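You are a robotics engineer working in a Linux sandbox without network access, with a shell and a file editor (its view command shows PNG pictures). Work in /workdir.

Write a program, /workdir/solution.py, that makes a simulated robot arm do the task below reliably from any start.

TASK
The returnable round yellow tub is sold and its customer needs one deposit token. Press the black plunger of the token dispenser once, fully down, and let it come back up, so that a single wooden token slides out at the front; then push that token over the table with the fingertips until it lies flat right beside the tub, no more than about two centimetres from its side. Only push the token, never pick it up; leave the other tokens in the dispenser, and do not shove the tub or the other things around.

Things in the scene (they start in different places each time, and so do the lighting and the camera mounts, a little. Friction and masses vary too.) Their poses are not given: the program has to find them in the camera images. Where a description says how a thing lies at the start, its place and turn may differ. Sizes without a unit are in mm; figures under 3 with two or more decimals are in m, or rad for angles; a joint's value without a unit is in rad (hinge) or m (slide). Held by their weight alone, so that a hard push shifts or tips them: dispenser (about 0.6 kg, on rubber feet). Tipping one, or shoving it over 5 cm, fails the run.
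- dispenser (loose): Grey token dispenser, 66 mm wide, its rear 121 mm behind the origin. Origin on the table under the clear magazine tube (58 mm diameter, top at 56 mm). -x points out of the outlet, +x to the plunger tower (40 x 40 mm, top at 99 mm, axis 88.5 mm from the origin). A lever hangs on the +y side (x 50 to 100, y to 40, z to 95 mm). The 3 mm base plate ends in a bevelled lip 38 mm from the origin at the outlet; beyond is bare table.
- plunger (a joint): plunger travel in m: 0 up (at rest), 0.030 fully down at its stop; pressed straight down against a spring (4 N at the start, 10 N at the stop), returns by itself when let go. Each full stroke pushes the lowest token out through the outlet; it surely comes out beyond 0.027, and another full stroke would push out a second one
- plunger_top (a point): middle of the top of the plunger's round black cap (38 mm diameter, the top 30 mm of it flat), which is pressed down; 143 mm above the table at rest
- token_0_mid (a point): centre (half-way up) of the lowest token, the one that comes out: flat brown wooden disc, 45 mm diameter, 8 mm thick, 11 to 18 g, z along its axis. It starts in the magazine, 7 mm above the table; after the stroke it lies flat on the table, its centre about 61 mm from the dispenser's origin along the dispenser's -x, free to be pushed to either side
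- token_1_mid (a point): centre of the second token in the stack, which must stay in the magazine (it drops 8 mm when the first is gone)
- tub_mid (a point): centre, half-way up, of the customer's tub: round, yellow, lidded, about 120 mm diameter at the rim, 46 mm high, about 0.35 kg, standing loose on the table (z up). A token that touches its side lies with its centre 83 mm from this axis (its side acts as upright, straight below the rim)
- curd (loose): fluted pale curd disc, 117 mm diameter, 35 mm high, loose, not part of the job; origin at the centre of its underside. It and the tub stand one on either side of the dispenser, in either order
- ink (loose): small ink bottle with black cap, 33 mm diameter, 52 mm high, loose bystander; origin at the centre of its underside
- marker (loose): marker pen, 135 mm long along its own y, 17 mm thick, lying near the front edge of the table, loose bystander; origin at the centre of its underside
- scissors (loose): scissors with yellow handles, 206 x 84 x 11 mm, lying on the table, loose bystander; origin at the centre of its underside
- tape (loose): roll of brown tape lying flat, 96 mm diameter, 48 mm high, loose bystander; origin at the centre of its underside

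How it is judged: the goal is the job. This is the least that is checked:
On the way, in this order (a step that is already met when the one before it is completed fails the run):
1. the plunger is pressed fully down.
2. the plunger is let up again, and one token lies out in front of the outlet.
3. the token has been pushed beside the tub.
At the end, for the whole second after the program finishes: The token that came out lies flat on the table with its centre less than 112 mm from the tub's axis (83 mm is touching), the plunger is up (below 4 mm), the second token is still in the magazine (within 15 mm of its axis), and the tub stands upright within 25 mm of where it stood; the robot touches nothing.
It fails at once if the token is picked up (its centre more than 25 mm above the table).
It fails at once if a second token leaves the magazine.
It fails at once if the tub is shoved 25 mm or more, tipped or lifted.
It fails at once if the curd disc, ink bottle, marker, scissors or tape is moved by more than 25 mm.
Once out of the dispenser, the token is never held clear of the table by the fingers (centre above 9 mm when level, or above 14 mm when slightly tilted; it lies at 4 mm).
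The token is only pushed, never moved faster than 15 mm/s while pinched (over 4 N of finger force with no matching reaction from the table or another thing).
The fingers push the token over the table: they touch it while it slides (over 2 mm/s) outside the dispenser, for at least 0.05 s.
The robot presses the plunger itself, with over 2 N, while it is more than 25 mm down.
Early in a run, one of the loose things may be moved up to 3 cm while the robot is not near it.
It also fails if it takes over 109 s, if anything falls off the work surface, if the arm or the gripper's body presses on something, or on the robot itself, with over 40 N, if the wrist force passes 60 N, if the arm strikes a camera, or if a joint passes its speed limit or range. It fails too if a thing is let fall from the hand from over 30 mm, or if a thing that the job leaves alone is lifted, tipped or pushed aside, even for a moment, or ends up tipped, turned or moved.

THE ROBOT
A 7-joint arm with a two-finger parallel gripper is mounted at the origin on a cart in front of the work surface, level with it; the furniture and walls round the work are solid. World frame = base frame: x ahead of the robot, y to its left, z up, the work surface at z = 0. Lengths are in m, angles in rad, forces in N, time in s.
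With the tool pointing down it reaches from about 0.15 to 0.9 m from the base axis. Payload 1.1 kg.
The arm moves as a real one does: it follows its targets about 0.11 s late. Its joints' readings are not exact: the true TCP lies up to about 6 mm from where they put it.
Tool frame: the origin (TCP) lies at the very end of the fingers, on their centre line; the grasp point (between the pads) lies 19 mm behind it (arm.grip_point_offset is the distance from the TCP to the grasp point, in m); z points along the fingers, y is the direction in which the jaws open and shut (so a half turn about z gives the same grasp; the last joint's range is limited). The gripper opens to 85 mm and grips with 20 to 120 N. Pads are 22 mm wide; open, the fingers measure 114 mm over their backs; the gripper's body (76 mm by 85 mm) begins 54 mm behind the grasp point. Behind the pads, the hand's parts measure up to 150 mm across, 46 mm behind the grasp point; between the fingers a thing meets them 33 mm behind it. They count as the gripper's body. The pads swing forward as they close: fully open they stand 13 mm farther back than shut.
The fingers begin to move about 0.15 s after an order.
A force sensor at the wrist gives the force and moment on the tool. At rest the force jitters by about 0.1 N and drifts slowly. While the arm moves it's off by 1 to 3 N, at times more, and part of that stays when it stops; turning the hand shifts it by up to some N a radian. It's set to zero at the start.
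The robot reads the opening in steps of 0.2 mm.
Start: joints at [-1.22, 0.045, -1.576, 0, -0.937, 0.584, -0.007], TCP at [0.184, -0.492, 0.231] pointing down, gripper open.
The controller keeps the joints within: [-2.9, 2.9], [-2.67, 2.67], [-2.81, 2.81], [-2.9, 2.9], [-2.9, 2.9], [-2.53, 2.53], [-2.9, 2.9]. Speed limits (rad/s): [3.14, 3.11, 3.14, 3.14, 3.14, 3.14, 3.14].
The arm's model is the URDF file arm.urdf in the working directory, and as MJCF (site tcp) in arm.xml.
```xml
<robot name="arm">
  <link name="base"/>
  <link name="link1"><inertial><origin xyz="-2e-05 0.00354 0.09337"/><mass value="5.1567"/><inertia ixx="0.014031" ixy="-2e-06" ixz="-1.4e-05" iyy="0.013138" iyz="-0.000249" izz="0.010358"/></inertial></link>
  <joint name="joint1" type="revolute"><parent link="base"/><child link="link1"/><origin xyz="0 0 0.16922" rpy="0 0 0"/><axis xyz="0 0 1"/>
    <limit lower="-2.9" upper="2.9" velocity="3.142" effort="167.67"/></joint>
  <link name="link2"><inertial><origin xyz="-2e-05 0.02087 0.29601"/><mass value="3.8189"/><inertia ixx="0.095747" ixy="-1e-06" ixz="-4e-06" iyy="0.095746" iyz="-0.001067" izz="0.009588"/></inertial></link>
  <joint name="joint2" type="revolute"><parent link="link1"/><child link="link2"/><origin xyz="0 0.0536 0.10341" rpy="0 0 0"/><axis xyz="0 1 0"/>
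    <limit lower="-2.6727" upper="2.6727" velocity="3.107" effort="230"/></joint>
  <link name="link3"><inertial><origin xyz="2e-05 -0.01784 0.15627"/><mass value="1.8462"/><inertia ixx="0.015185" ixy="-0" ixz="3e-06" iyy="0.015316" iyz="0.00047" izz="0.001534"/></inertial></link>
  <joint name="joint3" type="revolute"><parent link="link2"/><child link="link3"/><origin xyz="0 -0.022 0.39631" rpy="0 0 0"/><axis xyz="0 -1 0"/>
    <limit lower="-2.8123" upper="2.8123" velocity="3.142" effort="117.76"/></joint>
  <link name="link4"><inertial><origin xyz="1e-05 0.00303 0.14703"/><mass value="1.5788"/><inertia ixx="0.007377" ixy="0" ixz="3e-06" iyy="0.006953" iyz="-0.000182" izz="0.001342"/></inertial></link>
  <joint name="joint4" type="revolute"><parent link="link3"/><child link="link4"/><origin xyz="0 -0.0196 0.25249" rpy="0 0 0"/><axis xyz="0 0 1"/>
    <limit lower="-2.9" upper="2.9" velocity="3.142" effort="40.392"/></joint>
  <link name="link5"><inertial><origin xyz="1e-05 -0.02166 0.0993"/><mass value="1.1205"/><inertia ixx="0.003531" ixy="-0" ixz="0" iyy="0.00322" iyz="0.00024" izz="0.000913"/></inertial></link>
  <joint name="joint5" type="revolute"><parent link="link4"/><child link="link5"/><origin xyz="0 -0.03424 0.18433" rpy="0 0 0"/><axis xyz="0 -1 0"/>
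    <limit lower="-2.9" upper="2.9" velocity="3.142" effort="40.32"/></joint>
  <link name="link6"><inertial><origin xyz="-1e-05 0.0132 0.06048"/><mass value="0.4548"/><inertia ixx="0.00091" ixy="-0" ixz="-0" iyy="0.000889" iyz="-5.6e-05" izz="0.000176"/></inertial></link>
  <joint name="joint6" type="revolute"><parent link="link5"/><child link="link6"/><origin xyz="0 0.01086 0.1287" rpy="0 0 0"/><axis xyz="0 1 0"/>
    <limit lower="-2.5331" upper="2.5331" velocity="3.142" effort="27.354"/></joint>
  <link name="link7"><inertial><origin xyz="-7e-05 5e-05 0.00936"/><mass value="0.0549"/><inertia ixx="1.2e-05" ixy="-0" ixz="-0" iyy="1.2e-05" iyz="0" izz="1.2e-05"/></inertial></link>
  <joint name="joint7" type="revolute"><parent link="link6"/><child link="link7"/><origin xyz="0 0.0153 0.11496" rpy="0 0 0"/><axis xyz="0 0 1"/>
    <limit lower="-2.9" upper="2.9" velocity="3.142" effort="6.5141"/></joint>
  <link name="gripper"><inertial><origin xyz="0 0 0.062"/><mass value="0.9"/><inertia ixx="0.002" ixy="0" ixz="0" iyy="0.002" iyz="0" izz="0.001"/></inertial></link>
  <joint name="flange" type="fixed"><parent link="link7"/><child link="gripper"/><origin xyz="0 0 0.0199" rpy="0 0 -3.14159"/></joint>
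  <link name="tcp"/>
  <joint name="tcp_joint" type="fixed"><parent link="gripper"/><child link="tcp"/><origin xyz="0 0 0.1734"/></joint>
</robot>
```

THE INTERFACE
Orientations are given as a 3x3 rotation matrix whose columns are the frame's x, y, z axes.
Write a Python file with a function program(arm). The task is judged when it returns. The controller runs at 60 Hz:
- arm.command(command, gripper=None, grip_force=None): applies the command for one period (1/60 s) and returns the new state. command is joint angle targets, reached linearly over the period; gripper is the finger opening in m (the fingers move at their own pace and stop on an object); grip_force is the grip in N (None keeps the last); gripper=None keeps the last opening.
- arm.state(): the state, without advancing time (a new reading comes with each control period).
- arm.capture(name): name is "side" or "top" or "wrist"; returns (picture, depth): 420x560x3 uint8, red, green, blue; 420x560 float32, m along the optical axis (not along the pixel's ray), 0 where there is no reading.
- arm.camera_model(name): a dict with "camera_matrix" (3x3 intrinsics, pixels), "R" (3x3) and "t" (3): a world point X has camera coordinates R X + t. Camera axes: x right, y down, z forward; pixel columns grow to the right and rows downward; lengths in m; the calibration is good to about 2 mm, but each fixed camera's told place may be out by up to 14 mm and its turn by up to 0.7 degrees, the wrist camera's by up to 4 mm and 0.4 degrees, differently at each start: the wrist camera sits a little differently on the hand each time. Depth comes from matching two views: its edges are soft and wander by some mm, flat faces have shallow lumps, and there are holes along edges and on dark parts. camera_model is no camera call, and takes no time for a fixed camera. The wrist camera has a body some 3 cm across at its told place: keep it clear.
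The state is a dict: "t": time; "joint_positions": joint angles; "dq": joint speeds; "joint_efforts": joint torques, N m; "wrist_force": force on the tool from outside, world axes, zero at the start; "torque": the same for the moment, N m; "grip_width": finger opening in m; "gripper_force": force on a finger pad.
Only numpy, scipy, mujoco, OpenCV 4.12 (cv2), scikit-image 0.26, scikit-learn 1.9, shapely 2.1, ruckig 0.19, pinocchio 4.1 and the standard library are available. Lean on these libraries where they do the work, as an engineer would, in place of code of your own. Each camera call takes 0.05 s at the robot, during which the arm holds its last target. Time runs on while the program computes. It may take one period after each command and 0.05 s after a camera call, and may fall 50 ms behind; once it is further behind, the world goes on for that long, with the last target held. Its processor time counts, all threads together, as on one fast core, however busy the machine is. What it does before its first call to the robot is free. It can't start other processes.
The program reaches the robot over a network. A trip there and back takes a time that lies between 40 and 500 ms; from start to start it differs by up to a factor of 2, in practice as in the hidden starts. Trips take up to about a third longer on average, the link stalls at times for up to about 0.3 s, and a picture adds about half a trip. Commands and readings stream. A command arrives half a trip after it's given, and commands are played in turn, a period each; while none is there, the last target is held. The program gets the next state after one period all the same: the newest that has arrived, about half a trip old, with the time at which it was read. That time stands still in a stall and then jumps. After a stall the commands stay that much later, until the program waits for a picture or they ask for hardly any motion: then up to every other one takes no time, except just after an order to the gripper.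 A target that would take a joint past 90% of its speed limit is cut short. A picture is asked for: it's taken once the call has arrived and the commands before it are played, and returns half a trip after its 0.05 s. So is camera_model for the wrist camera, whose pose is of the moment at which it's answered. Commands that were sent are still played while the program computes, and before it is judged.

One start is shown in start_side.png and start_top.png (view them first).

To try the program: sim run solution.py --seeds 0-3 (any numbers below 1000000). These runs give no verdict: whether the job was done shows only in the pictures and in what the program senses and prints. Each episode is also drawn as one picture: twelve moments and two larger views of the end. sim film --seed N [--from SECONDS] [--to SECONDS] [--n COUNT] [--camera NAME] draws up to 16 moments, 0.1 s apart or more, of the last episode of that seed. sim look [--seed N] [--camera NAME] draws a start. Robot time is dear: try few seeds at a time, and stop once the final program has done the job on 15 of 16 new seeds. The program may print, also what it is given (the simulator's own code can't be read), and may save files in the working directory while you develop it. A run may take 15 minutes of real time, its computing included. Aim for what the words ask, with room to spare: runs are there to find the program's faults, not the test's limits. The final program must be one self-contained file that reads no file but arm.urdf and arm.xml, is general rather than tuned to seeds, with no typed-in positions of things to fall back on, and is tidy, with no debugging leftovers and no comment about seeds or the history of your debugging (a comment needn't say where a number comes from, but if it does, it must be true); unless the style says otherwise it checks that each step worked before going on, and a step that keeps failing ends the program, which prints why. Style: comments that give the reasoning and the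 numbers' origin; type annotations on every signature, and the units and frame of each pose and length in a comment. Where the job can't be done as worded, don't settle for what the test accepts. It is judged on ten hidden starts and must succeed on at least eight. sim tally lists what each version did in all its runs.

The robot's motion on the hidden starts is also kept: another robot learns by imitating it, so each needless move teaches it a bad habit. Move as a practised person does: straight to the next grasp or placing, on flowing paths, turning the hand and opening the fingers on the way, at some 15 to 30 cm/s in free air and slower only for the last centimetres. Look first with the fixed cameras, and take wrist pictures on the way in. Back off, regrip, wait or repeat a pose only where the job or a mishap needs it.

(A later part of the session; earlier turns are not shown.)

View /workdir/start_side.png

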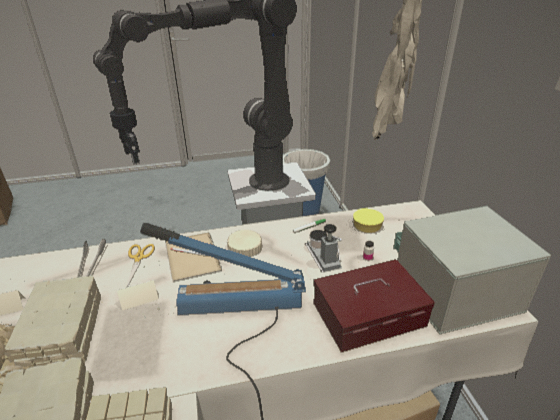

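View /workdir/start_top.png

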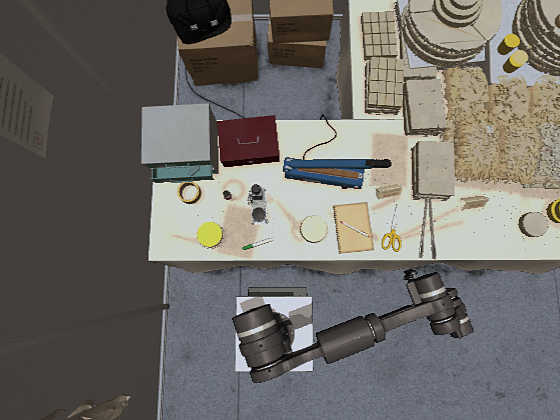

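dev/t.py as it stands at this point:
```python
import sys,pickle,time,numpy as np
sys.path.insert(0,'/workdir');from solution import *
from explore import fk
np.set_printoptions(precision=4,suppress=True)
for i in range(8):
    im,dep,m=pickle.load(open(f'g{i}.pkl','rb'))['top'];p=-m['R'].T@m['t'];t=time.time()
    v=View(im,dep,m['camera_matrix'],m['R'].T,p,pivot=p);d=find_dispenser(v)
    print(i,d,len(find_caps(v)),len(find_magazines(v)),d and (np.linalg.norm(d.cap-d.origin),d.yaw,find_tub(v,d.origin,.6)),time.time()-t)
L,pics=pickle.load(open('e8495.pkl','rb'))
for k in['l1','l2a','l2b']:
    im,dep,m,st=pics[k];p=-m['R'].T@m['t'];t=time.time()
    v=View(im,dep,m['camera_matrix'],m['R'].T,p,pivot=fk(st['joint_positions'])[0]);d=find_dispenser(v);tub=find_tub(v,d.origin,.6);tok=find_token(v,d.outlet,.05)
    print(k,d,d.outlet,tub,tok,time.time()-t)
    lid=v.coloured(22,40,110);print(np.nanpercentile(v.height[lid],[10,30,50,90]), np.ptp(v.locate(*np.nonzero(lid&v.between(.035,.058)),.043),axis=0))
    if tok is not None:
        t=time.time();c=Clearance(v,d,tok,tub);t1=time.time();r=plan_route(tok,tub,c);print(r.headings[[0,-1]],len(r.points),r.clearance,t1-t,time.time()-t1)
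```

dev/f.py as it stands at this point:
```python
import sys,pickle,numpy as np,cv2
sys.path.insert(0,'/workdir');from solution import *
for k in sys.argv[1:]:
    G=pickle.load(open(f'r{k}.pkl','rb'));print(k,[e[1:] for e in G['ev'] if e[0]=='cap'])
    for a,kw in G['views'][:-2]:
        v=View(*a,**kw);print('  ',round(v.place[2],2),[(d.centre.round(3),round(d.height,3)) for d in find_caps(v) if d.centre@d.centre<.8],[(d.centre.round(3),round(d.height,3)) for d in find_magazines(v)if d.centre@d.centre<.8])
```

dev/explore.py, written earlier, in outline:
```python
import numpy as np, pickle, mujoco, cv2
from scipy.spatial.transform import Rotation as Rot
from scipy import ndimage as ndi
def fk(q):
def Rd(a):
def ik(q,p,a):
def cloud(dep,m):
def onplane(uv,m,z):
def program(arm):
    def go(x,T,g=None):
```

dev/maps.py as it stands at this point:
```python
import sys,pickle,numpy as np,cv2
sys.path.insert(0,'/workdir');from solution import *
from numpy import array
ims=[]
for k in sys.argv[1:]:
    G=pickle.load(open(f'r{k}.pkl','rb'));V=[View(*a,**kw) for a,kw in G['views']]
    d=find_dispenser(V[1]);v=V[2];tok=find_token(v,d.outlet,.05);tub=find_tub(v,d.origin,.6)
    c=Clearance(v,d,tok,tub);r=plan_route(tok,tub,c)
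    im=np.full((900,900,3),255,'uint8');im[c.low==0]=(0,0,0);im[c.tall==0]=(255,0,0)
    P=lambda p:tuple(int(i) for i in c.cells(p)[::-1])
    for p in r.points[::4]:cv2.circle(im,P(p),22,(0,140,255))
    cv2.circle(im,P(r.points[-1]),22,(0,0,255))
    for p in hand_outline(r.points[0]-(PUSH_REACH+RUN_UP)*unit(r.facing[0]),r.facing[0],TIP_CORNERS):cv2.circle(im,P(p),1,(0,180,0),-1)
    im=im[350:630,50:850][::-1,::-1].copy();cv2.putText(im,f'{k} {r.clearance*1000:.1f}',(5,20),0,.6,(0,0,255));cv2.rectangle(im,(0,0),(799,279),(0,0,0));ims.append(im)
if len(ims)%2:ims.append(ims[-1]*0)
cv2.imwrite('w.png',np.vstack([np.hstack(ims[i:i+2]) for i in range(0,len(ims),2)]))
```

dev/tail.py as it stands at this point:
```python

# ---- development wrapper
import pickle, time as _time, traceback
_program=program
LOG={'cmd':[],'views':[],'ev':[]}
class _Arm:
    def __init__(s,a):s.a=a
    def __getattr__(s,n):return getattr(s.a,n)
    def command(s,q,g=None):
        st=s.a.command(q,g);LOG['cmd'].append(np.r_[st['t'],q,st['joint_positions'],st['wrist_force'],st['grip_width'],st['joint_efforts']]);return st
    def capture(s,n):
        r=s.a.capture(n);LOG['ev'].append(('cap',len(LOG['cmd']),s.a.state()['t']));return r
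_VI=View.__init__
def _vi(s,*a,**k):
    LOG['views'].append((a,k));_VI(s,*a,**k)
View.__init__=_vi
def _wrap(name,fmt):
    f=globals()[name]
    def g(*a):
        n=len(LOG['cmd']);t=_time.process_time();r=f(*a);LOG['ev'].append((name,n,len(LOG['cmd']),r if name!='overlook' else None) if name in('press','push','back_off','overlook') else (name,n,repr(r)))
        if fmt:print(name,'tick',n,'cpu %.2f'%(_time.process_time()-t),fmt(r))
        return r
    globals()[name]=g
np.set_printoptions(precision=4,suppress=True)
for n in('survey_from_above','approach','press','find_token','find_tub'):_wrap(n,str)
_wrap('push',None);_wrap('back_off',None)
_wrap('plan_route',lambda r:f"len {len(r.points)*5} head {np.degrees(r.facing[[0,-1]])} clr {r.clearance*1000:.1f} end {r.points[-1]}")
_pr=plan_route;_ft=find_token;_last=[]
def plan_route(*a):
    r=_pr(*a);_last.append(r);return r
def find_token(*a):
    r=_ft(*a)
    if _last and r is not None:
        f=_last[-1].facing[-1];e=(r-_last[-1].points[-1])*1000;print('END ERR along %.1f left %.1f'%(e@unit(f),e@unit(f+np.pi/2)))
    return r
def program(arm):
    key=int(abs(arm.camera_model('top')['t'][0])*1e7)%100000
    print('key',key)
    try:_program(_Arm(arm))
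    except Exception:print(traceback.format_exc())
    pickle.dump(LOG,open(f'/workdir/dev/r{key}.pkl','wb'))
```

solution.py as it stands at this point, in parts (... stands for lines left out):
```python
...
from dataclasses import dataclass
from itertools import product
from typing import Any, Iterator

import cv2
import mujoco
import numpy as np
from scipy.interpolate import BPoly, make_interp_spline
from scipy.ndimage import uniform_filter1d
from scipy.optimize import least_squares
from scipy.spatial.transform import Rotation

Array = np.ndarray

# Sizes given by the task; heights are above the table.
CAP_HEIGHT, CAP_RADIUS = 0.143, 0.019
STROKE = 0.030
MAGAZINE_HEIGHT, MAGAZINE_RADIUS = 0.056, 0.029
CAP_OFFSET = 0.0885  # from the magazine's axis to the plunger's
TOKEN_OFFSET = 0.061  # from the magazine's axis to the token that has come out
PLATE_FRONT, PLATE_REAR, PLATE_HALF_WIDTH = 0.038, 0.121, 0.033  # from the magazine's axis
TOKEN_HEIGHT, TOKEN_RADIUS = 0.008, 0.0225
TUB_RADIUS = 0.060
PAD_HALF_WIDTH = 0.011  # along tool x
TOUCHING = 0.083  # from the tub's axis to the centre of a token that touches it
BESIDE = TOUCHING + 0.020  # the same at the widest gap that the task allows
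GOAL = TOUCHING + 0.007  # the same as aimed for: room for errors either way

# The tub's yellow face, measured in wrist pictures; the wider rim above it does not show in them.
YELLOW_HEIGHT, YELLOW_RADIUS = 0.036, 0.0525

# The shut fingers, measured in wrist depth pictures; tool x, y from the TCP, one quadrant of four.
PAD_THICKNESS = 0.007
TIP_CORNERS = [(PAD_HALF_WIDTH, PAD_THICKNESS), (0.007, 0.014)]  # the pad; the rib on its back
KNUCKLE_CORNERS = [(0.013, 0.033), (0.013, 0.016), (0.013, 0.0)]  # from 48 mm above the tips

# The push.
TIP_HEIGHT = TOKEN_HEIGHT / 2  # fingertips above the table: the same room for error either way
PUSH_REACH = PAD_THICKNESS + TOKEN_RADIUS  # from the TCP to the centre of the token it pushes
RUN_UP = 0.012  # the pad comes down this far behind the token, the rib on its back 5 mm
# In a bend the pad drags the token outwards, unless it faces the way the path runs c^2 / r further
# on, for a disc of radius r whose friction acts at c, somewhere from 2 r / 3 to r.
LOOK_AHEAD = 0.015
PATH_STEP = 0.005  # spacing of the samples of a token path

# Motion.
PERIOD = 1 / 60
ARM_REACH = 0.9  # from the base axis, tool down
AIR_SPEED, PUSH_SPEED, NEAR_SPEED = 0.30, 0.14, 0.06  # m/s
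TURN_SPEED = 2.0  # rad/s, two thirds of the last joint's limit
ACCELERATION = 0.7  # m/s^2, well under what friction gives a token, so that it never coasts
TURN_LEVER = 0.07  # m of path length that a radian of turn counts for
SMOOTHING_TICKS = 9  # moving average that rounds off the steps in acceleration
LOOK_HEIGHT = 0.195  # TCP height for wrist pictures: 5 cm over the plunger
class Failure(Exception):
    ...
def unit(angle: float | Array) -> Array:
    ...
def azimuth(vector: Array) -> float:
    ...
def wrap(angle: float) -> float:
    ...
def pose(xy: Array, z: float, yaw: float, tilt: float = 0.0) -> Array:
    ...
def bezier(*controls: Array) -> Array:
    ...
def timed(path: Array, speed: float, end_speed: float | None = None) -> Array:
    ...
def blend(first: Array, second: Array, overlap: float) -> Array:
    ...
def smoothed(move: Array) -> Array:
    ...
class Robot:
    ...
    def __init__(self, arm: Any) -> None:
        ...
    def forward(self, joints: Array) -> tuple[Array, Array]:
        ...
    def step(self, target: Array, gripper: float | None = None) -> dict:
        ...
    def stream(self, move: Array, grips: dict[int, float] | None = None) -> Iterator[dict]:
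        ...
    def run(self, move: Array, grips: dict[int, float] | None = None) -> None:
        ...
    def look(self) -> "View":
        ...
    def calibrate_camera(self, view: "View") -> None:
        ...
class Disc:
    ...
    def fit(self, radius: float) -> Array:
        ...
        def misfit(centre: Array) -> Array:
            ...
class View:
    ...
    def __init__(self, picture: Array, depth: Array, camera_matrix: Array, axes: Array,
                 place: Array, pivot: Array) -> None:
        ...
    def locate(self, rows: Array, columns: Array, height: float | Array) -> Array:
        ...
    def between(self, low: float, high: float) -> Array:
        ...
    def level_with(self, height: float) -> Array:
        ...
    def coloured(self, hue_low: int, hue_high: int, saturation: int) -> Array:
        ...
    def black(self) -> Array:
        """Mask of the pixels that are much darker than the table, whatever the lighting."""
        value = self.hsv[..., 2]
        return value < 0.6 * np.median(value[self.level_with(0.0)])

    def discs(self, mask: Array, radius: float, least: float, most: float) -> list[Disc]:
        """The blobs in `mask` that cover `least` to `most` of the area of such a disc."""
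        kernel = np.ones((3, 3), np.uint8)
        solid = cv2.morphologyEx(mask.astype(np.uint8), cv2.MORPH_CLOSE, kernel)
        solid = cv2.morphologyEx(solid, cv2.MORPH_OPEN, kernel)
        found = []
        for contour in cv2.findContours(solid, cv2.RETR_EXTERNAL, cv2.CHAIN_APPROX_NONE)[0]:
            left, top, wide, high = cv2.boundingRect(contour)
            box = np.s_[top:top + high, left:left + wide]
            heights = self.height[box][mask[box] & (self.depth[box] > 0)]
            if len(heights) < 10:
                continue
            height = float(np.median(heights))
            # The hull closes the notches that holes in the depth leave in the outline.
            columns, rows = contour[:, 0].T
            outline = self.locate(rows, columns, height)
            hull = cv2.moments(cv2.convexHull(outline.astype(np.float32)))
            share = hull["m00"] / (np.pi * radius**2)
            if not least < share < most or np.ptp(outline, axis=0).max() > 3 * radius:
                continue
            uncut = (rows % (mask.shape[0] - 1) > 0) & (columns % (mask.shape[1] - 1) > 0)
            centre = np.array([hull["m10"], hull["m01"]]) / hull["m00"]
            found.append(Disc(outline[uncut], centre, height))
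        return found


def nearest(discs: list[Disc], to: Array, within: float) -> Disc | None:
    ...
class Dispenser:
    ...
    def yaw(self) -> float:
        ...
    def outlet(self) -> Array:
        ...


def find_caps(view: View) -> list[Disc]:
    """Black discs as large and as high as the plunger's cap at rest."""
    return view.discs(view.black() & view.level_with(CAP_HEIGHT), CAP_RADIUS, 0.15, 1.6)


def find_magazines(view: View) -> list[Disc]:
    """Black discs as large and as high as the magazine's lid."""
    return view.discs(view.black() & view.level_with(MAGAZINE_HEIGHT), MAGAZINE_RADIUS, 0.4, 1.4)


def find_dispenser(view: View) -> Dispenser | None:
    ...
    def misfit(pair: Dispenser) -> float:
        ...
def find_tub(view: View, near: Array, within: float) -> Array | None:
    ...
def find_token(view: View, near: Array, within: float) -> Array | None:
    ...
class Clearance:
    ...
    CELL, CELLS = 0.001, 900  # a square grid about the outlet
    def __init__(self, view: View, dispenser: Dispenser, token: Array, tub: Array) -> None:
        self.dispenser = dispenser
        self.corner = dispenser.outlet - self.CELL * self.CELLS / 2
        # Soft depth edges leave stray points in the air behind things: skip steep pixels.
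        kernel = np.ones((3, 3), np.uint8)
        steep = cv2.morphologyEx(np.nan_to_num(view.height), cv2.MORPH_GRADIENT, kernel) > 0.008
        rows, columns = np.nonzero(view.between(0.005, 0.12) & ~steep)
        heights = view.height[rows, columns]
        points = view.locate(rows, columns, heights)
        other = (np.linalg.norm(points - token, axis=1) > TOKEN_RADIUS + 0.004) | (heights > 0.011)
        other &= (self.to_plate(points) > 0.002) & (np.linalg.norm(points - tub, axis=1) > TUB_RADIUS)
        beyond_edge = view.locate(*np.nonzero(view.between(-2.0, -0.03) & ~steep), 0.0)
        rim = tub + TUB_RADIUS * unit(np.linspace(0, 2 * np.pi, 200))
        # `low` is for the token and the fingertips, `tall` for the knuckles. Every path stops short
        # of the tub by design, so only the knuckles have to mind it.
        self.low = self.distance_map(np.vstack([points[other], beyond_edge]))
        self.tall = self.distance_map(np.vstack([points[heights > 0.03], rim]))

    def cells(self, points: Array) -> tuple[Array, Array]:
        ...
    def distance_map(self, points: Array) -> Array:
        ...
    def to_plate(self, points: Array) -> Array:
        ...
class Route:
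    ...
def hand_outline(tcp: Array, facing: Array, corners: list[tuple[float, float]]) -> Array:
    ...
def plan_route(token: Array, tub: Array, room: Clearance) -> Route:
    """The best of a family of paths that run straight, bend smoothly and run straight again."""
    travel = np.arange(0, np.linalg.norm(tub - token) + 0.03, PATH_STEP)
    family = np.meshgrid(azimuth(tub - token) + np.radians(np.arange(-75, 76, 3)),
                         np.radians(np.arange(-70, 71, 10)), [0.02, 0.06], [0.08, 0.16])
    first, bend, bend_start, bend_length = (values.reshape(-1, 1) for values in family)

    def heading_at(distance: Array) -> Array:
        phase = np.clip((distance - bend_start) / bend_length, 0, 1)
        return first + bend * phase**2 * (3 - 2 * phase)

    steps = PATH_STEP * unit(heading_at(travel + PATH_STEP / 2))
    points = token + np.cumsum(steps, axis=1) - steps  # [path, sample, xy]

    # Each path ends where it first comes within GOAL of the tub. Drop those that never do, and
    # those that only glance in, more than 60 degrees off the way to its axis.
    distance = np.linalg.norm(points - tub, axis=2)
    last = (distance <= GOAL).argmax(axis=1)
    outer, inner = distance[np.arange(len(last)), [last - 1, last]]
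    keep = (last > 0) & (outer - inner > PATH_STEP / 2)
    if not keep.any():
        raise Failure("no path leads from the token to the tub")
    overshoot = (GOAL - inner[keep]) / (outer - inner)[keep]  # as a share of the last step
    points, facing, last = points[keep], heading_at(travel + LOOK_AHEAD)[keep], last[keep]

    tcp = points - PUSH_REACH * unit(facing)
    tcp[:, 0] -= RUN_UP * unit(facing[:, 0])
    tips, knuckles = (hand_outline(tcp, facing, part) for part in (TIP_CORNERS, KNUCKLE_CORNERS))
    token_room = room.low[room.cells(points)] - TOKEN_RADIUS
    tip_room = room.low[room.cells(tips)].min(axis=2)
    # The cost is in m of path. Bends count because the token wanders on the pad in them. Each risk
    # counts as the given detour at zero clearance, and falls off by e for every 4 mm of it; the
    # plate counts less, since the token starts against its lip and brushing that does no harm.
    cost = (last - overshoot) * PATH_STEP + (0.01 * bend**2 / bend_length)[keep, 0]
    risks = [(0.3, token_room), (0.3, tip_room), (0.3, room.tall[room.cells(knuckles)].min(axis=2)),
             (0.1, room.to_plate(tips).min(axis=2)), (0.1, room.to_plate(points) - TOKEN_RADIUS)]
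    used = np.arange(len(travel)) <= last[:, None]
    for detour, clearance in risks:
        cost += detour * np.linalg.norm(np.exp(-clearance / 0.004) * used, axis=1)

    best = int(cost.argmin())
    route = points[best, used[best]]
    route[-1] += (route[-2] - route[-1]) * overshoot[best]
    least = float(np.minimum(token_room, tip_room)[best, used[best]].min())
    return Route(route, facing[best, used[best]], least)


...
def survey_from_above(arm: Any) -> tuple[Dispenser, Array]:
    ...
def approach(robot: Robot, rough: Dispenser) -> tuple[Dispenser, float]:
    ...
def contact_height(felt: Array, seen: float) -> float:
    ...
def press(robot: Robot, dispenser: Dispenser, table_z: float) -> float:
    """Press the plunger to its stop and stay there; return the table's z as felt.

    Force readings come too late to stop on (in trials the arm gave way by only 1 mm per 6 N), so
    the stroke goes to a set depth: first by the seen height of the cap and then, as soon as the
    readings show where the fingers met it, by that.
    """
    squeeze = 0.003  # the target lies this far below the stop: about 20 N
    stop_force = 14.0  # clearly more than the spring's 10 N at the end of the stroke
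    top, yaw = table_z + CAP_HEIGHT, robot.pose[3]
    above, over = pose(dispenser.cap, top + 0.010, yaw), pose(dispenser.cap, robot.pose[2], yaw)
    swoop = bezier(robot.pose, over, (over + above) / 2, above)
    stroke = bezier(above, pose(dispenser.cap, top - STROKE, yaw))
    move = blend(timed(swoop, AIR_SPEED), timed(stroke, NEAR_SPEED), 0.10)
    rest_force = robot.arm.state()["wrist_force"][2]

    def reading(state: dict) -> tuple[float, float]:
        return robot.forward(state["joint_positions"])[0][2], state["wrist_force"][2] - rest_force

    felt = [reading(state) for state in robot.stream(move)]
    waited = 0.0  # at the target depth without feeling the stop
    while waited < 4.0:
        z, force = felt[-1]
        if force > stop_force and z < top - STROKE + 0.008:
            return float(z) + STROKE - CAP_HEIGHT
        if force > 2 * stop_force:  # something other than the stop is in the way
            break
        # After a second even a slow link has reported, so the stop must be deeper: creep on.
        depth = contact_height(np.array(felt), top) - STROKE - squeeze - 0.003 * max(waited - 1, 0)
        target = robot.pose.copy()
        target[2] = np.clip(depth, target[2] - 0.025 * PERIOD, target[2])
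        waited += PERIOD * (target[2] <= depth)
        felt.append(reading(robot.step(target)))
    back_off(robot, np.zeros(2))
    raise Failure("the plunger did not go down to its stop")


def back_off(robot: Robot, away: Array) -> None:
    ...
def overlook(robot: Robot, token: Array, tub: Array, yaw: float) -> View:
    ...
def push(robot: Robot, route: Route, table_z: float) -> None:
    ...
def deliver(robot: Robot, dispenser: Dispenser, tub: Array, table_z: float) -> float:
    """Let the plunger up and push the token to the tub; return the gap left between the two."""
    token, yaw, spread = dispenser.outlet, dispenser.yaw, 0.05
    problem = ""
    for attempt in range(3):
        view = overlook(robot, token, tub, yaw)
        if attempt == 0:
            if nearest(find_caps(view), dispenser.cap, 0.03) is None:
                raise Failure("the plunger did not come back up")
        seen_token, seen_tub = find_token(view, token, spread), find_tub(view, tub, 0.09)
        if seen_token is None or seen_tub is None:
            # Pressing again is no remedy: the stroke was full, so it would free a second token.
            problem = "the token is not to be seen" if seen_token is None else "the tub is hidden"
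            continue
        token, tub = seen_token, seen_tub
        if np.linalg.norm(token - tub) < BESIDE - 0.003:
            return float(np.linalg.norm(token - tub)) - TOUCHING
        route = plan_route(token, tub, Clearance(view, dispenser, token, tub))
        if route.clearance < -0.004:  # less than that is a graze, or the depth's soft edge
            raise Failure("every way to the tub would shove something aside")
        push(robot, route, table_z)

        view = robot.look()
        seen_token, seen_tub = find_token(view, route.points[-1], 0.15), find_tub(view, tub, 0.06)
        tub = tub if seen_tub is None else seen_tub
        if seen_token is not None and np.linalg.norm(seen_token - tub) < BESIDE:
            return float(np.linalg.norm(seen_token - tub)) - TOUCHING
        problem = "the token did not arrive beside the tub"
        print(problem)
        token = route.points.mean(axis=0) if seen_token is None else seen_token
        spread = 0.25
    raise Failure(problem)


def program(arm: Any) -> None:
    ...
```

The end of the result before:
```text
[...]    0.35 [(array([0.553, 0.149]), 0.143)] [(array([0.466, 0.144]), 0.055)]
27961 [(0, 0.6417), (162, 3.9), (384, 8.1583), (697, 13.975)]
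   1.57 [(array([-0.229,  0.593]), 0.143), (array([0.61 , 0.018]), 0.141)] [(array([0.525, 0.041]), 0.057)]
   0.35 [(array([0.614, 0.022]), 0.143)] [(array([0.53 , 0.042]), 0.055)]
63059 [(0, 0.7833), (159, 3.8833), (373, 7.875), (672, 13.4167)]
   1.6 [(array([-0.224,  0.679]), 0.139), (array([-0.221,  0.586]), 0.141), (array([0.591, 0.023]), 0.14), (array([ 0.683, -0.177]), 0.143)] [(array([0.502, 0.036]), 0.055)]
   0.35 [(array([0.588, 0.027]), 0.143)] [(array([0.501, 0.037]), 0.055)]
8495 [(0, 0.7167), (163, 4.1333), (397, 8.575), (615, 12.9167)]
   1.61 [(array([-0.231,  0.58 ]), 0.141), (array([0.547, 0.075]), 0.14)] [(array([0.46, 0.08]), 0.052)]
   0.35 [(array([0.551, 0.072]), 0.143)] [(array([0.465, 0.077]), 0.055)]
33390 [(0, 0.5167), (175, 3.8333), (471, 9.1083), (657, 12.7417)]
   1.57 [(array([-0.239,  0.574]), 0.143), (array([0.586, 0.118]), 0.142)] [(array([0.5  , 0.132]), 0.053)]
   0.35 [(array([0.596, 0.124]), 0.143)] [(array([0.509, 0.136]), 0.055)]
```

```bash
cd /workdir; python3 - <<'E'
s=open('solution.py').read()
def R(a,b):
    global s
    assert s.count(a)==1,a
    s=s.replace(a,b)
def B(a,b,c):
    global s
    i=s.index(a);j=s.index(b,i);s=s[:i]+c+s[j:]
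B('        """Mask of the pixels that are much darker',"    def discs",'''        """Mask of the colourless pixels much darker than the table, whatever the lighting."""
        value = self.hsv[..., 2]
        chroma = value * (self.hsv[..., 1] / 255)
        return (value < 0.6 * np.median(value[self.level_with(0.0)])) & (chroma < 25)

''')
B('    """Black discs as large and as high as the plunger',"def find_magazines",'''    """Black discs as large and as high as the plunger's cap at rest."""
    # The depth has holes on black. Taking in what rises above the cap's height makes a slice
    # through something taller too large to pass for a cap.
    high = view.level_with(CAP_HEIGHT) | view.between(CAP_HEIGHT, CAP_HEIGHT + 0.03)
    discs = view.discs(view.black() & (high | (view.depth == 0)), CAP_RADIUS, 0.3, 2.0)
    return [disc for disc in discs if abs(disc.height - CAP_HEIGHT) < 0.012]


''')
R('''            if len(heights) < 10:''','''            if len(heights) < 5:''')
R('''            if nearest(find_caps(view), dispenser.cap, 0.03) is None:
''','''            cap = nearest(find_caps(view), dispenser.cap, 0.03)
            if cap is None or cap.height < CAP_HEIGHT - 0.004:
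''')
R('''        rows, columns = np.nonzero(view.between(0.005, 0.12) & ~steep)
''','''        raised = remove_small_objects(view.between(0.005, 0.12), max_size=60)  # less crumbs, noise
        rows, columns = np.nonzero(raised & ~steep)
''')
R("import Rotation\n","import Rotation\nfrom skimage.morphology import remove_small_objects\n")
R("squeeze = 0.003  #","squeeze = 0.0036  #")
R("LOOK_AHEAD = 0.015","LOOK_AHEAD = 0.018")
R("PAD_THICKNESS = 0.007","PAD_THICKNESS = 0.006")
R("RUN_UP = 0.012  # the pad comes down this far behind the token, the rib on its back 5 mm","RUN_UP = 0.012  # the pad comes down this far behind the token, the rib on its back 4 mm")
open('solution.py','w').write(s)
E
cd dev; K="10700 84580 56379 64303 27961 63059 8495 33390"; python3 t.py | head -8; python3 f.py $K; sed -i 's/d=find_dispenser(V\[1\]);v=V\[2\]/V=[v for v in V if v.place[2]<1];d=find_dispenser(V[0]);v=V[1]/' maps.py; python3 maps.py $K
```

View /workdir/dev/w.png

```text
0 Dispenser(cap=array([0.556 , 0.0174]), origin=array([0.4726, 0.045 ])) 4 1 (np.float64(0.08784502910141151), -0.3201059910437451, array([0.4284, 0.3814])) 0.04334545135498047
1 Dispenser(cap=array([0.548 , 0.2056]), origin=array([0.4615, 0.1818])) 3 2 (np.float64(0.08974973241108235), 0.26803440442598686, array([0.3917, 0.4115])) 0.03482460975646973
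2 Dispenser(cap=array([0.608, 0.13 ]), origin=array([0.5198, 0.1509])) 4 2 (np.float64(0.09062556401131128), -0.23334175234158241, array([0.4769, 0.3384])) 0.031166791915893555
3 Dispenser(cap=array([0.5593, 0.1507]), origin=array([0.4719, 0.1447])) 2 2 (np.float64(0.0876314384047009), 0.06878172655926008, array([ 0.5526, -0.1451])) 0.03599977493286133
4 Dispenser(cap=array([0.6092, 0.0211]), origin=array([0.5238, 0.0414])) 4 3 (np.float64(0.08783144324266111), -0.23321928607074255, array([ 0.4366, -0.1704])) 0.03609108924865723
5 Dispenser(cap=array([0.5901, 0.0273]), origin=array([0.499 , 0.0347])) 3 1 (np.float64(0.09140912532926734), -0.08133749866342253, array([ 0.4154, -0.1549])) 0.03300213813781738
6 Dispenser(cap=array([0.5486, 0.0771]), origin=array([0.4579, 0.0807])) 5 1 (np.float64(0.09083986677806896), -0.03917216013336487, array([0.4176, 0.2882])) 0.03663182258605957
7 Dispenser(cap=array([0.5864, 0.1192]), origin=array([0.5046, 0.1364])) 4 1 (np.float64(0.08361855125568318), -0.20705613100905523, array([0.4031, 0.2716])) 0.034218549728393555
10700 [(0, 0.5833), (156, 3.725), (376, 7.8333), (644, 12.85)]
   1.58 [(array([-0.2  ,  0.592]), 0.153), (array([0.558, 0.018]), 0.139)] [(array([0.471, 0.044]), 0.052)]
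   0.35 [(array([0.542, 0.021]), 0.143)] [(array([0.458, 0.046]), 0.055)]
84580 [(0, 0.7583), (0, 1.2083), (182, 4.8167), (417, 9.3), (656, 13.9667)]
   1.57 [(array([-0.233,  0.597]), 0.15), (array([0.54, 0.21]), 0.143), (array([0.677, 0.281]), 0.154)] [(array([0.464, 0.183]), 0.051)]
   1.57 [(array([-0.227,  0.594]), 0.152), (array([0.547, 0.207]), 0.141)] [(array([0.465, 0.182]), 0.052)]
   0.35 [(array([0.55 , 0.205]), 0.142)] [(array([0.466, 0.18 ]), 0.055)]
56379 [(0, 0.7), (180, 4.2667), (408, 8.5917), (615, 12.55)]
   1.61 [(array([-0.22 ,  0.588]), 0.153), (array([0.606, 0.127]), 0.142)] [(array([0.517, 0.148]), 0.051)]
   0.35 [(array([0.596, 0.136]), 0.143)] [(array([0.511, 0.156]), 0.055)]
64303 [(0, 0.6083), (175, 4.0), (404, 8.275), (680, 13.4)]
   1.6 [(array([-0.219,  0.578]), 0.152), (array([0.561, 0.149]), 0.138), (array([0.69 , 0.262]), 0.148)] [(array([0.473, 0.141]), 0.054)]
   0.35 [(array([0.553, 0.149]), 0.143)] [(array([0.466, 0.144]), 0.055)]
27961 [(0, 0.6417), (162, 3.9), (384, 8.1583), (697, 13.975)]
   1.57 [(array([0.608, 0.021]), 0.141)] [(array([0.525, 0.041]), 0.057)]
   0.35 [(array([0.615, 0.022]), 0.143)] [(array([0.53 , 0.042]), 0.055)]
63059 [(0, 0.7833), (159, 3.8833), (373, 7.875), (672, 13.4167)]
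   1.6 [(array([-0.215,  0.589]), 0.154), (array([0.59 , 0.032]), 0.139)] [(array([0.502, 0.036]), 0.055)]
   0.35 [(array([0.586, 0.028]), 0.143)] [(array([0.501, 0.037]), 0.055)]
8495 [(0, 0.7167), (163, 4.1333), (397, 8.575), (615, 12.9167)]
   1.61 [(array([-0.226,  0.585]), 0.153), (array([0.548, 0.075]), 0.14)] [(array([0.46, 0.08]), 0.052)]
   0.35 [(array([0.552, 0.072]), 0.143)] [(array([0.465, 0.077]), 0.055)]
33390 [(0, 0.5167), (175, 3.8333), (471, 9.1083), (657, 12.7417)]
   1.57 [(array([0.591, 0.121]), 0.142)] [(array([0.5  , 0.132]), 0.053)]
   0.35 [(array([0.596, 0.123]), 0.143)] [(array([0.509, 0.136]), 0.055)]
Traceback (most recent call last):
  File "/workdir/dev/t.py", line 16, in <module>
    t=time.time();c=Clearance(v,d,tok,tub);t1=time.time();r=plan_route(tok,tub,c);print(r.headings[[0,-1]],len(r.points),r.clearance,t1-t,time.time()-t1)
                                                                                        ^^^^^^^^^^
AttributeError: 'Route' object has no attribute 'headings'
```

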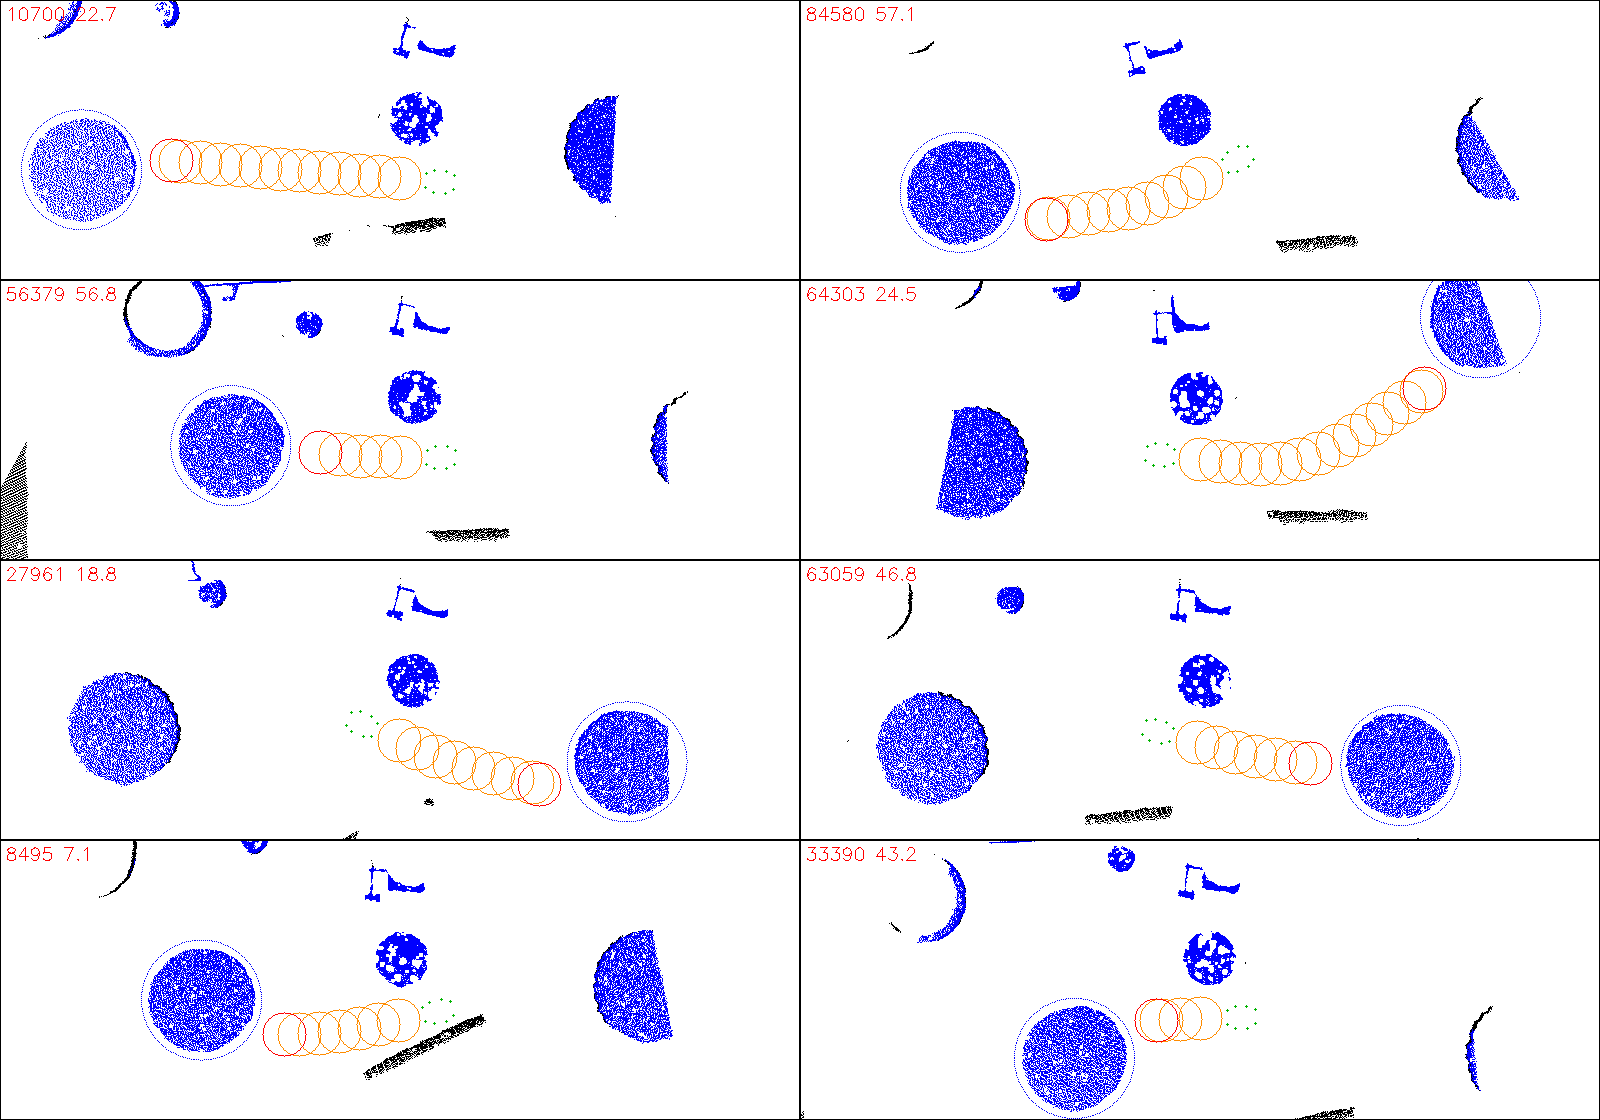

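```bash
cd /workdir; python3 - <<'E'
s=open('solution.py').read()
def R(a,b):
    global s
    assert s.count(a)==1,a
    s=s.replace(a,b)
R('''rim]))

    def cells''','''rim]))
        # The table that the hand hid from the camera: something may lie there.
        self.unseen = self.distance_map(view.locate(*np.nonzero(view.height > 0.17), 0.0))

    def cells''')
R('''room.to_plate(points) - TOKEN_RADIUS)]''','''room.to_plate(points) - TOKEN_RADIUS),
             (0.03, np.maximum(room.unseen[room.cells(points)] - TOKEN_RADIUS, 0))]''')
open('solution.py','w').write(s)
t=open('dev/tail.py').read()
t=t.replace("    pickle.dump(","""    try:
        r=Robot(arm);p=r.pose;r.run(timed(bezier(p,pose(p,.25,p[3]),pose([.3,-.2],.3,0),pose([.15,-.4],.25,-.8)),.6));LOG['after']=arm.capture('top')
    except Exception:print(traceback.format_exc())
    pickle.dump(""")
open('dev/tail_after.py','w').write(t)
E
cat solution.py dev/tail_after.py > dev/devsol.py; sim run dev/devsol.py --seeds 10-17 > dev/out.txt; grep -E "^seed.*(ran|stop)|key|peaks|plan|press|END|done|gave|Error|line|token did|firm" dev/out.txt; cd dev; K=$(grep key out.txt | awk '{print $2}'); python3 maps.py $K
cat > diff.py <<'E'
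import sys,pickle,numpy as np,cv2
ims=[]
for k in sys.argv[1:]:
    G=pickle.load(open(f'r{k}.pkl','rb'));a=G['views'][0][0][0];b=G['after'][0];s=np.s_[165:275,150:350]
    ims.append(cv2.resize(np.hstack([b[s],np.clip(128+a[s].astype(int)-b[s],0,255).astype('uint8')])[...,::-1],None,fx=2.2,fy=2.2))
cv2.imwrite('o.png',np.vstack([np.hstack(ims[i:i+2]) for i in range(0,len(ims),2)]))
E
python3 diff.py $K
```

View /workdir/dev/w.png

View /workdir/dev/o.png

```text
seed 10: ran (16.93 s, 0.15 s of it while the program computed)
  peaks (forces smoothed over 0.04 s; joint_speed as a share of its limit): {'wrist_N': 24.7, 'joint_speed': 0.52}
    key 54421
    press tick 170 cpu 0.17 -0.0024877274869528343
    plan_route tick 397 cpu 0.12 len 180 head [-110.8163  -90.8163] clr 21.5 end [ 0.413  -0.0425]
    END ERR along -0.1 left -1.7
    done: the token lies 8 mm from the tub's side
seed 11: ran (15.63 s, 0.17 s of it while the program computed)
  peaks (forces smoothed over 0.04 s; joint_speed as a share of its limit): {'wrist_N': 23.31, 'joint_speed': 0.51}
    key 78770
    press tick 146 cpu 0.18 -0.002416114587474094
    plan_route tick 371 cpu 0.15 len 50 head [-115.3401 -115.3401] clr 45.9 end [ 0.3966 -0.0443]
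    END ERR along 0.3 left 0.3
    done: the token lies 6 mm from the tub's side
seed 12: ran (17.32 s, 0.15 s of it while the program computed)
  peaks (forces smoothed over 0.04 s; joint_speed as a share of its limit): {'wrist_N': 16.73, 'joint_speed': 0.51}
    key 40717
    press tick 174 cpu 0.19 -0.002538464518211103
    plan_route tick 406 cpu 0.10 len 195 head [-108.2205  -88.2205] clr 53.5 end [ 0.4367 -0.0519]
    END ERR along -0.2 left -1.9
    done: the token lies 8 mm from the tub's side
seed 13: ran (19.1 s, 0.16 s of it while the program computed)
  peaks (forces smoothed over 0.04 s; joint_speed as a share of its limit): {'wrist_N': 21.29, 'joint_speed': 0.57}
    key 85136
    press tick 174 cpu 0.31 -0.002471071659609886
    plan_route tick 485 cpu 0.13 len 120 head [93.4332 93.4332] clr 4.3 end [0.4324 0.2361]
    END ERR along -0.2 left -0.6
    done: the token lies 8 mm from the tub's side
seed 14: ran (18.56 s, 0.12 s of it while the program computed)
  peaks (forces smoothed over 0.04 s; joint_speed as a share of its limit): {'wrist_N': 22.06, 'joint_speed': 0.61}
    key 18998
    press tick 150 cpu 0.16 -0.00246922692528298
    plan_route tick 372 cpu 0.12 len 335 head [114.7036  94.7036] clr 24.3 end [0.3813 0.275 ]
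    END ERR along 0.1 left -0.9
    done: the token lies 4 mm from the tub's side
seed 15: ran (18.45 s, 0.14 s of it while the program computed)
  peaks (forces smoothed over 0.04 s; joint_speed as a share of its limit): {'wrist_N': 17.41, 'joint_speed': 0.58}
    key 89206
    press tick 171 cpu 0.17 -0.0027309448586887164
    plan_route tick 401 cpu 0.12 len 270 head [ 89.0233 109.0233] clr 67.6 end [0.4516 0.3366]
    END ERR along -0.3 left -2.9
    done: the token lies 6 mm from the tub's side
seed 16: ran (16.1 s, 0.15 s of it while the program computed)
  peaks (forces smoothed over 0.04 s; joint_speed as a share of its limit): {'wrist_N': 21.02, 'joint_speed': 0.55}
    key 99698
    press tick 180 cpu 0.17 -0.002755544093932194
    plan_route tick 406 cpu 0.18 len 80 head [96.995  87.2113] clr 81.2 end [0.4786 0.2131]
    END ERR along -0.5 left -0.1
    done: the token lies 7 mm from the tub's side
seed 17: ran (15.81 s, 0.12 s of it while the program computed)
  peaks (forces smoothed over 0.04 s; joint_speed as a share of its limit): {'wrist_N': 21.1, 'joint_speed': 0.52}
    key 35814
    press tick 165 cpu 0.17 -0.00257617738375035
    plan_route tick 392 cpu 0.12 len 95 head [-105.501  -95.501] clr 65.2 end [ 0.438  -0.0216]
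    END ERR along 0.3 left -0.9
    done: the token lies 6 mm from the tub's side
```

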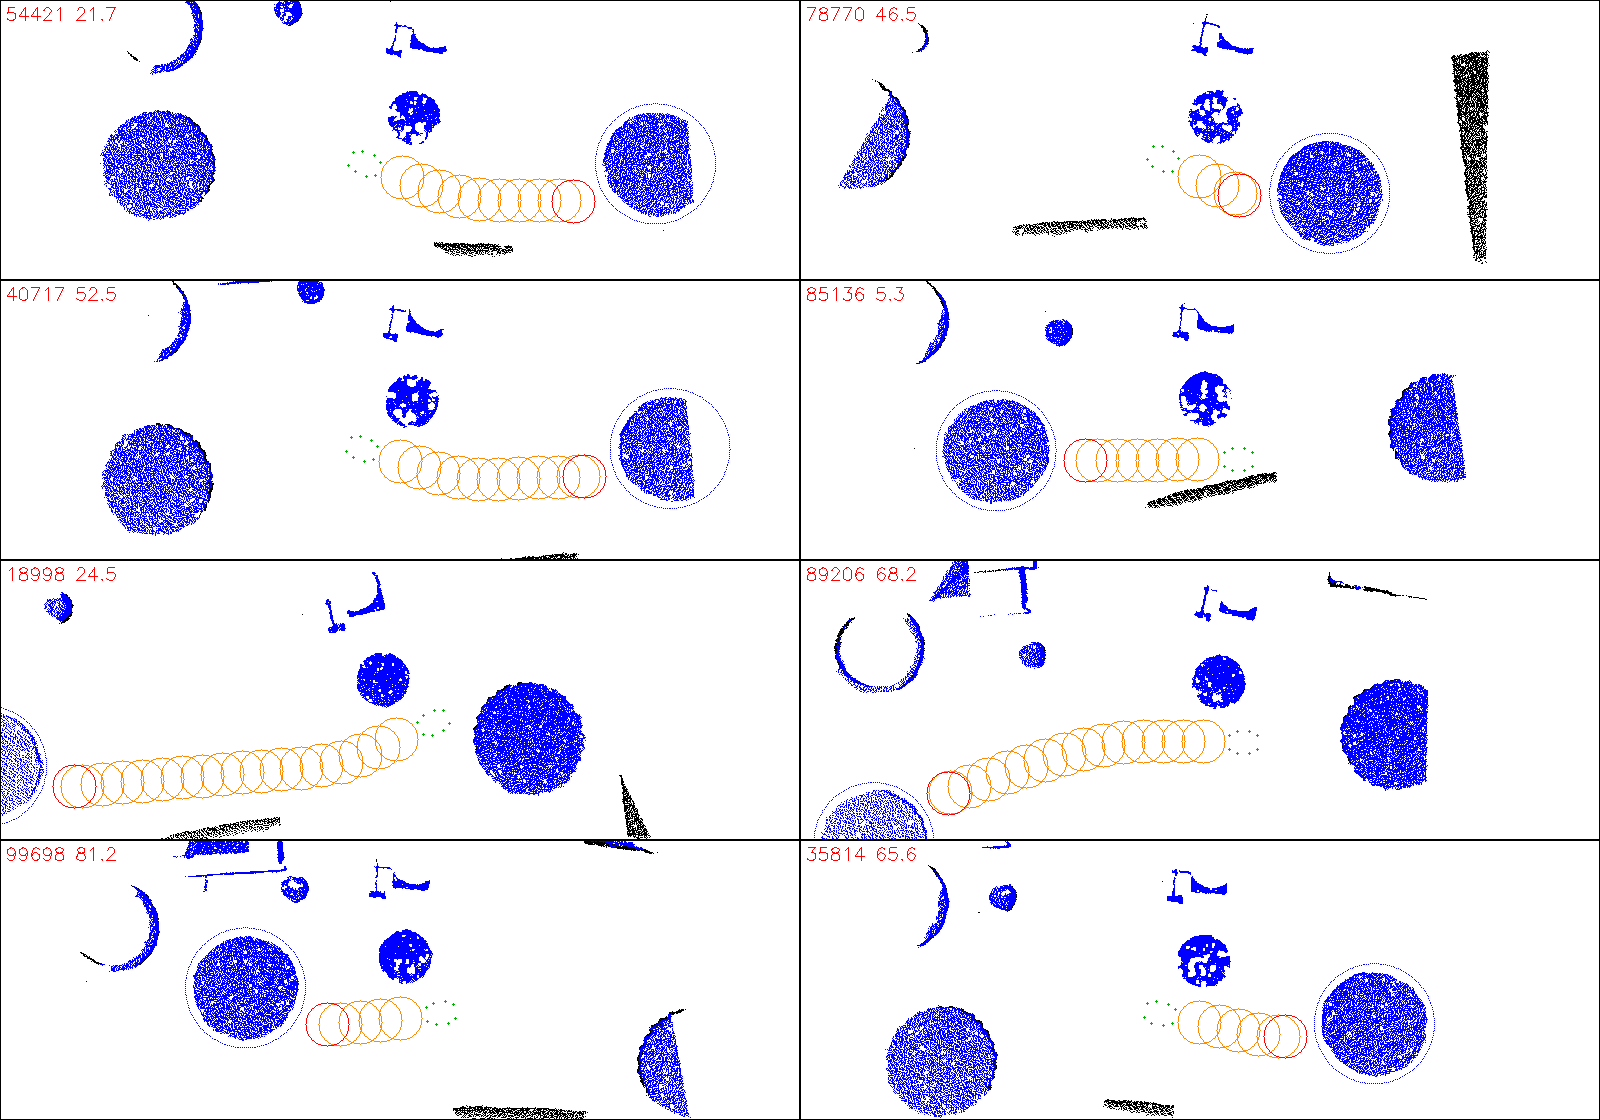

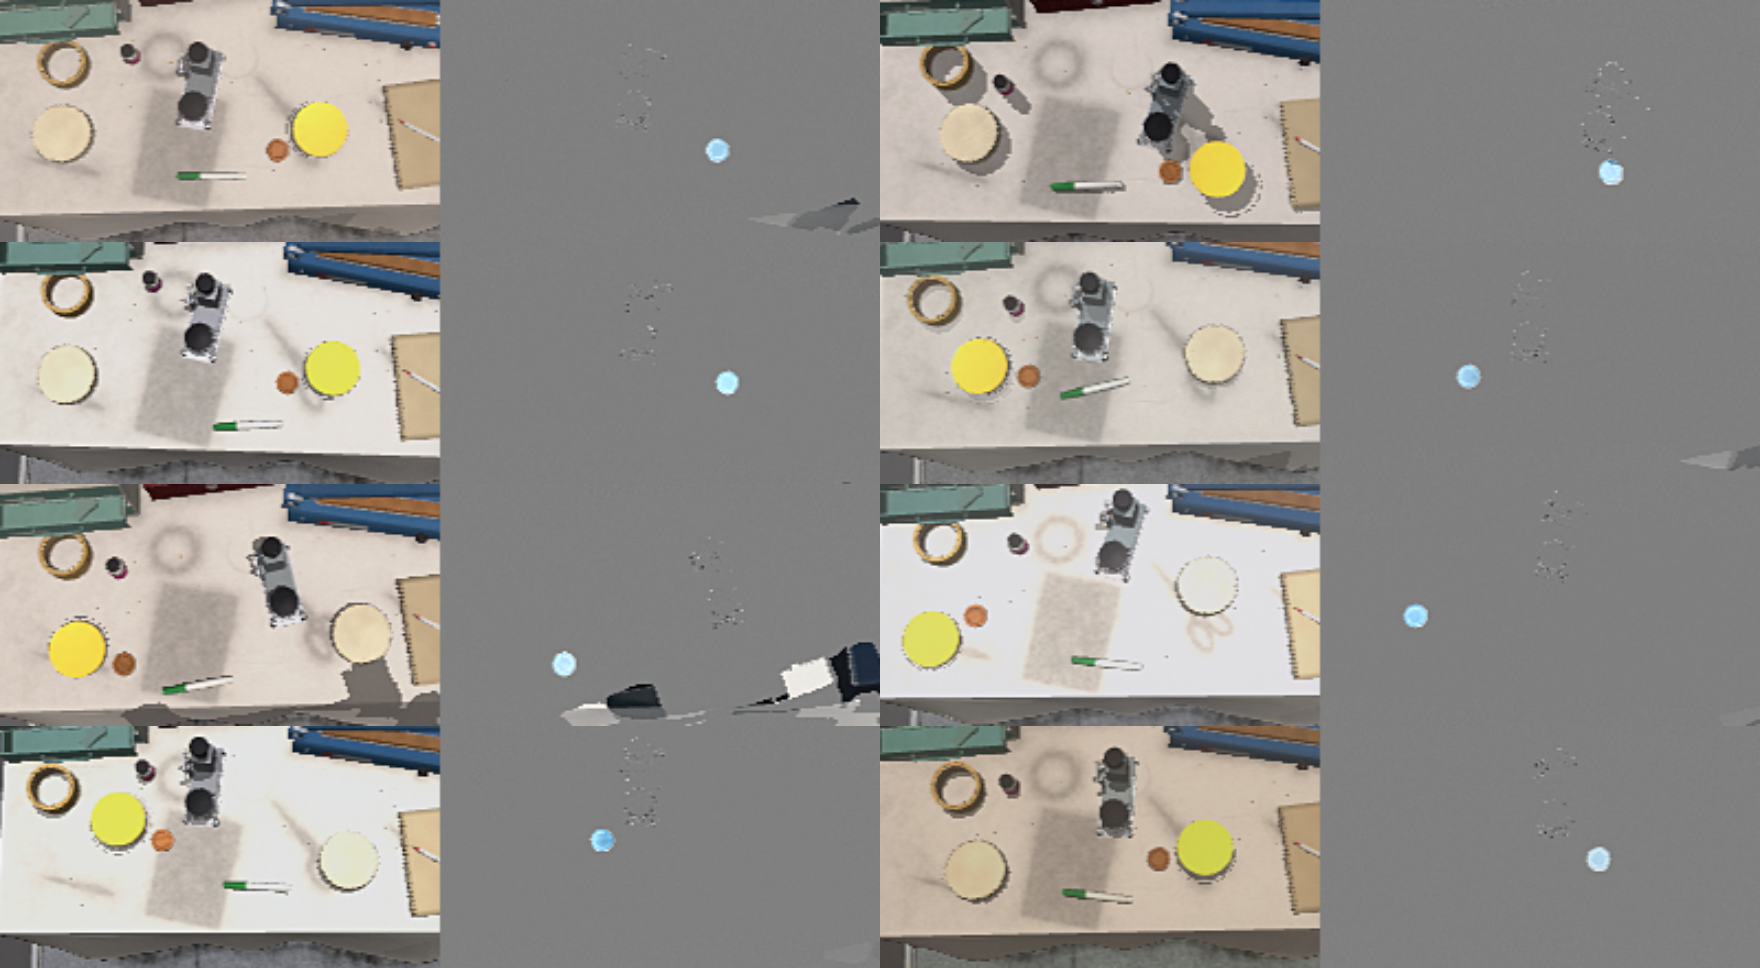

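```bash
cd /workdir/dev; cat > p.py <<'E'
import sys,pickle,numpy as np
sys.path.insert(0,'/workdir');from solution import *
from explore import fk
for k in sys.argv[1:]:
    G=pickle.load(open(f'r{k}.pkl','rb'));C=np.array(G['cmd']);e=[e for e in G['ev'] if e[0]=='press'][0];C=C[e[1]:e[2]]
    z=np.array([fk(q)[0][2] for q in C[:,8:15]])-e[3]-.143;zc=np.array([fk(q)[0][2] for q in C[:,1:8]])-e[3]-.143
    print(k,len(C),'final cmd %.1f'%(zc[-1]*1000),' '.join('%.1f:%.1f'%(a*1000,f) for a,f in zip(z,C[:,17]) if -.006<a<.007))
E
python3 p.py 85136 33390 40717 89206 54421
```

```text
85136 223 final cmd -34.3 6.1:-0.7 5.1:-0.6 4.0:0.4 3.0:0.1 1.9:0.5 -1.7:6.1 -2.6:6.2 -3.6:6.5 -4.5:7.2 -4.9:11.9 -5.9:7.8
33390 208 final cmd -33.8 6.7:0.4 5.2:0.8 4.1:-0.2 3.0:-0.5 2.0:-0.4 0.9:-0.1 -0.1:8.0 -1.0:5.5 -2.8:5.3 -3.7:5.8 -4.7:7.6 -5.5:6.4 -5.9:5.9
40717 144 final cmd -32.5 6.6:0.3 5.6:0.2 4.5:-0.1 3.4:0.5 2.3:-0.3 1.1:0.0 0.0:5.7 -0.9:5.2 -1.8:4.5 -2.7:4.3 -3.6:5.0 -4.4:5.2 -5.3:4.6
89206 142 final cmd -32.8 6.6:0.6 5.6:1.2 3.0:0.5 1.9:0.6 0.8:0.7 -0.2:6.4 -0.7:4.7 -0.7:4.7 -0.7:4.7 -0.7:4.7 -1.2:6.3 -2.2:4.7 -3.1:5.9 -4.0:6.0 -4.9:9.3
54421 139 final cmd -33.6 6.5:-0.1 5.4:-0.5 4.3:-0.9 3.7:-1.5 3.1:-1.3 1.9:-0.9 0.7:-0.6 -0.4:3.7 -1.4:4.9 -1.9:4.9 -2.8:5.2 -3.8:5.6 -4.3:5.5 -4.3:5.5 -4.3:5.5 -4.3:5.5 -4.3:5.5 -4.3:5.5
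```

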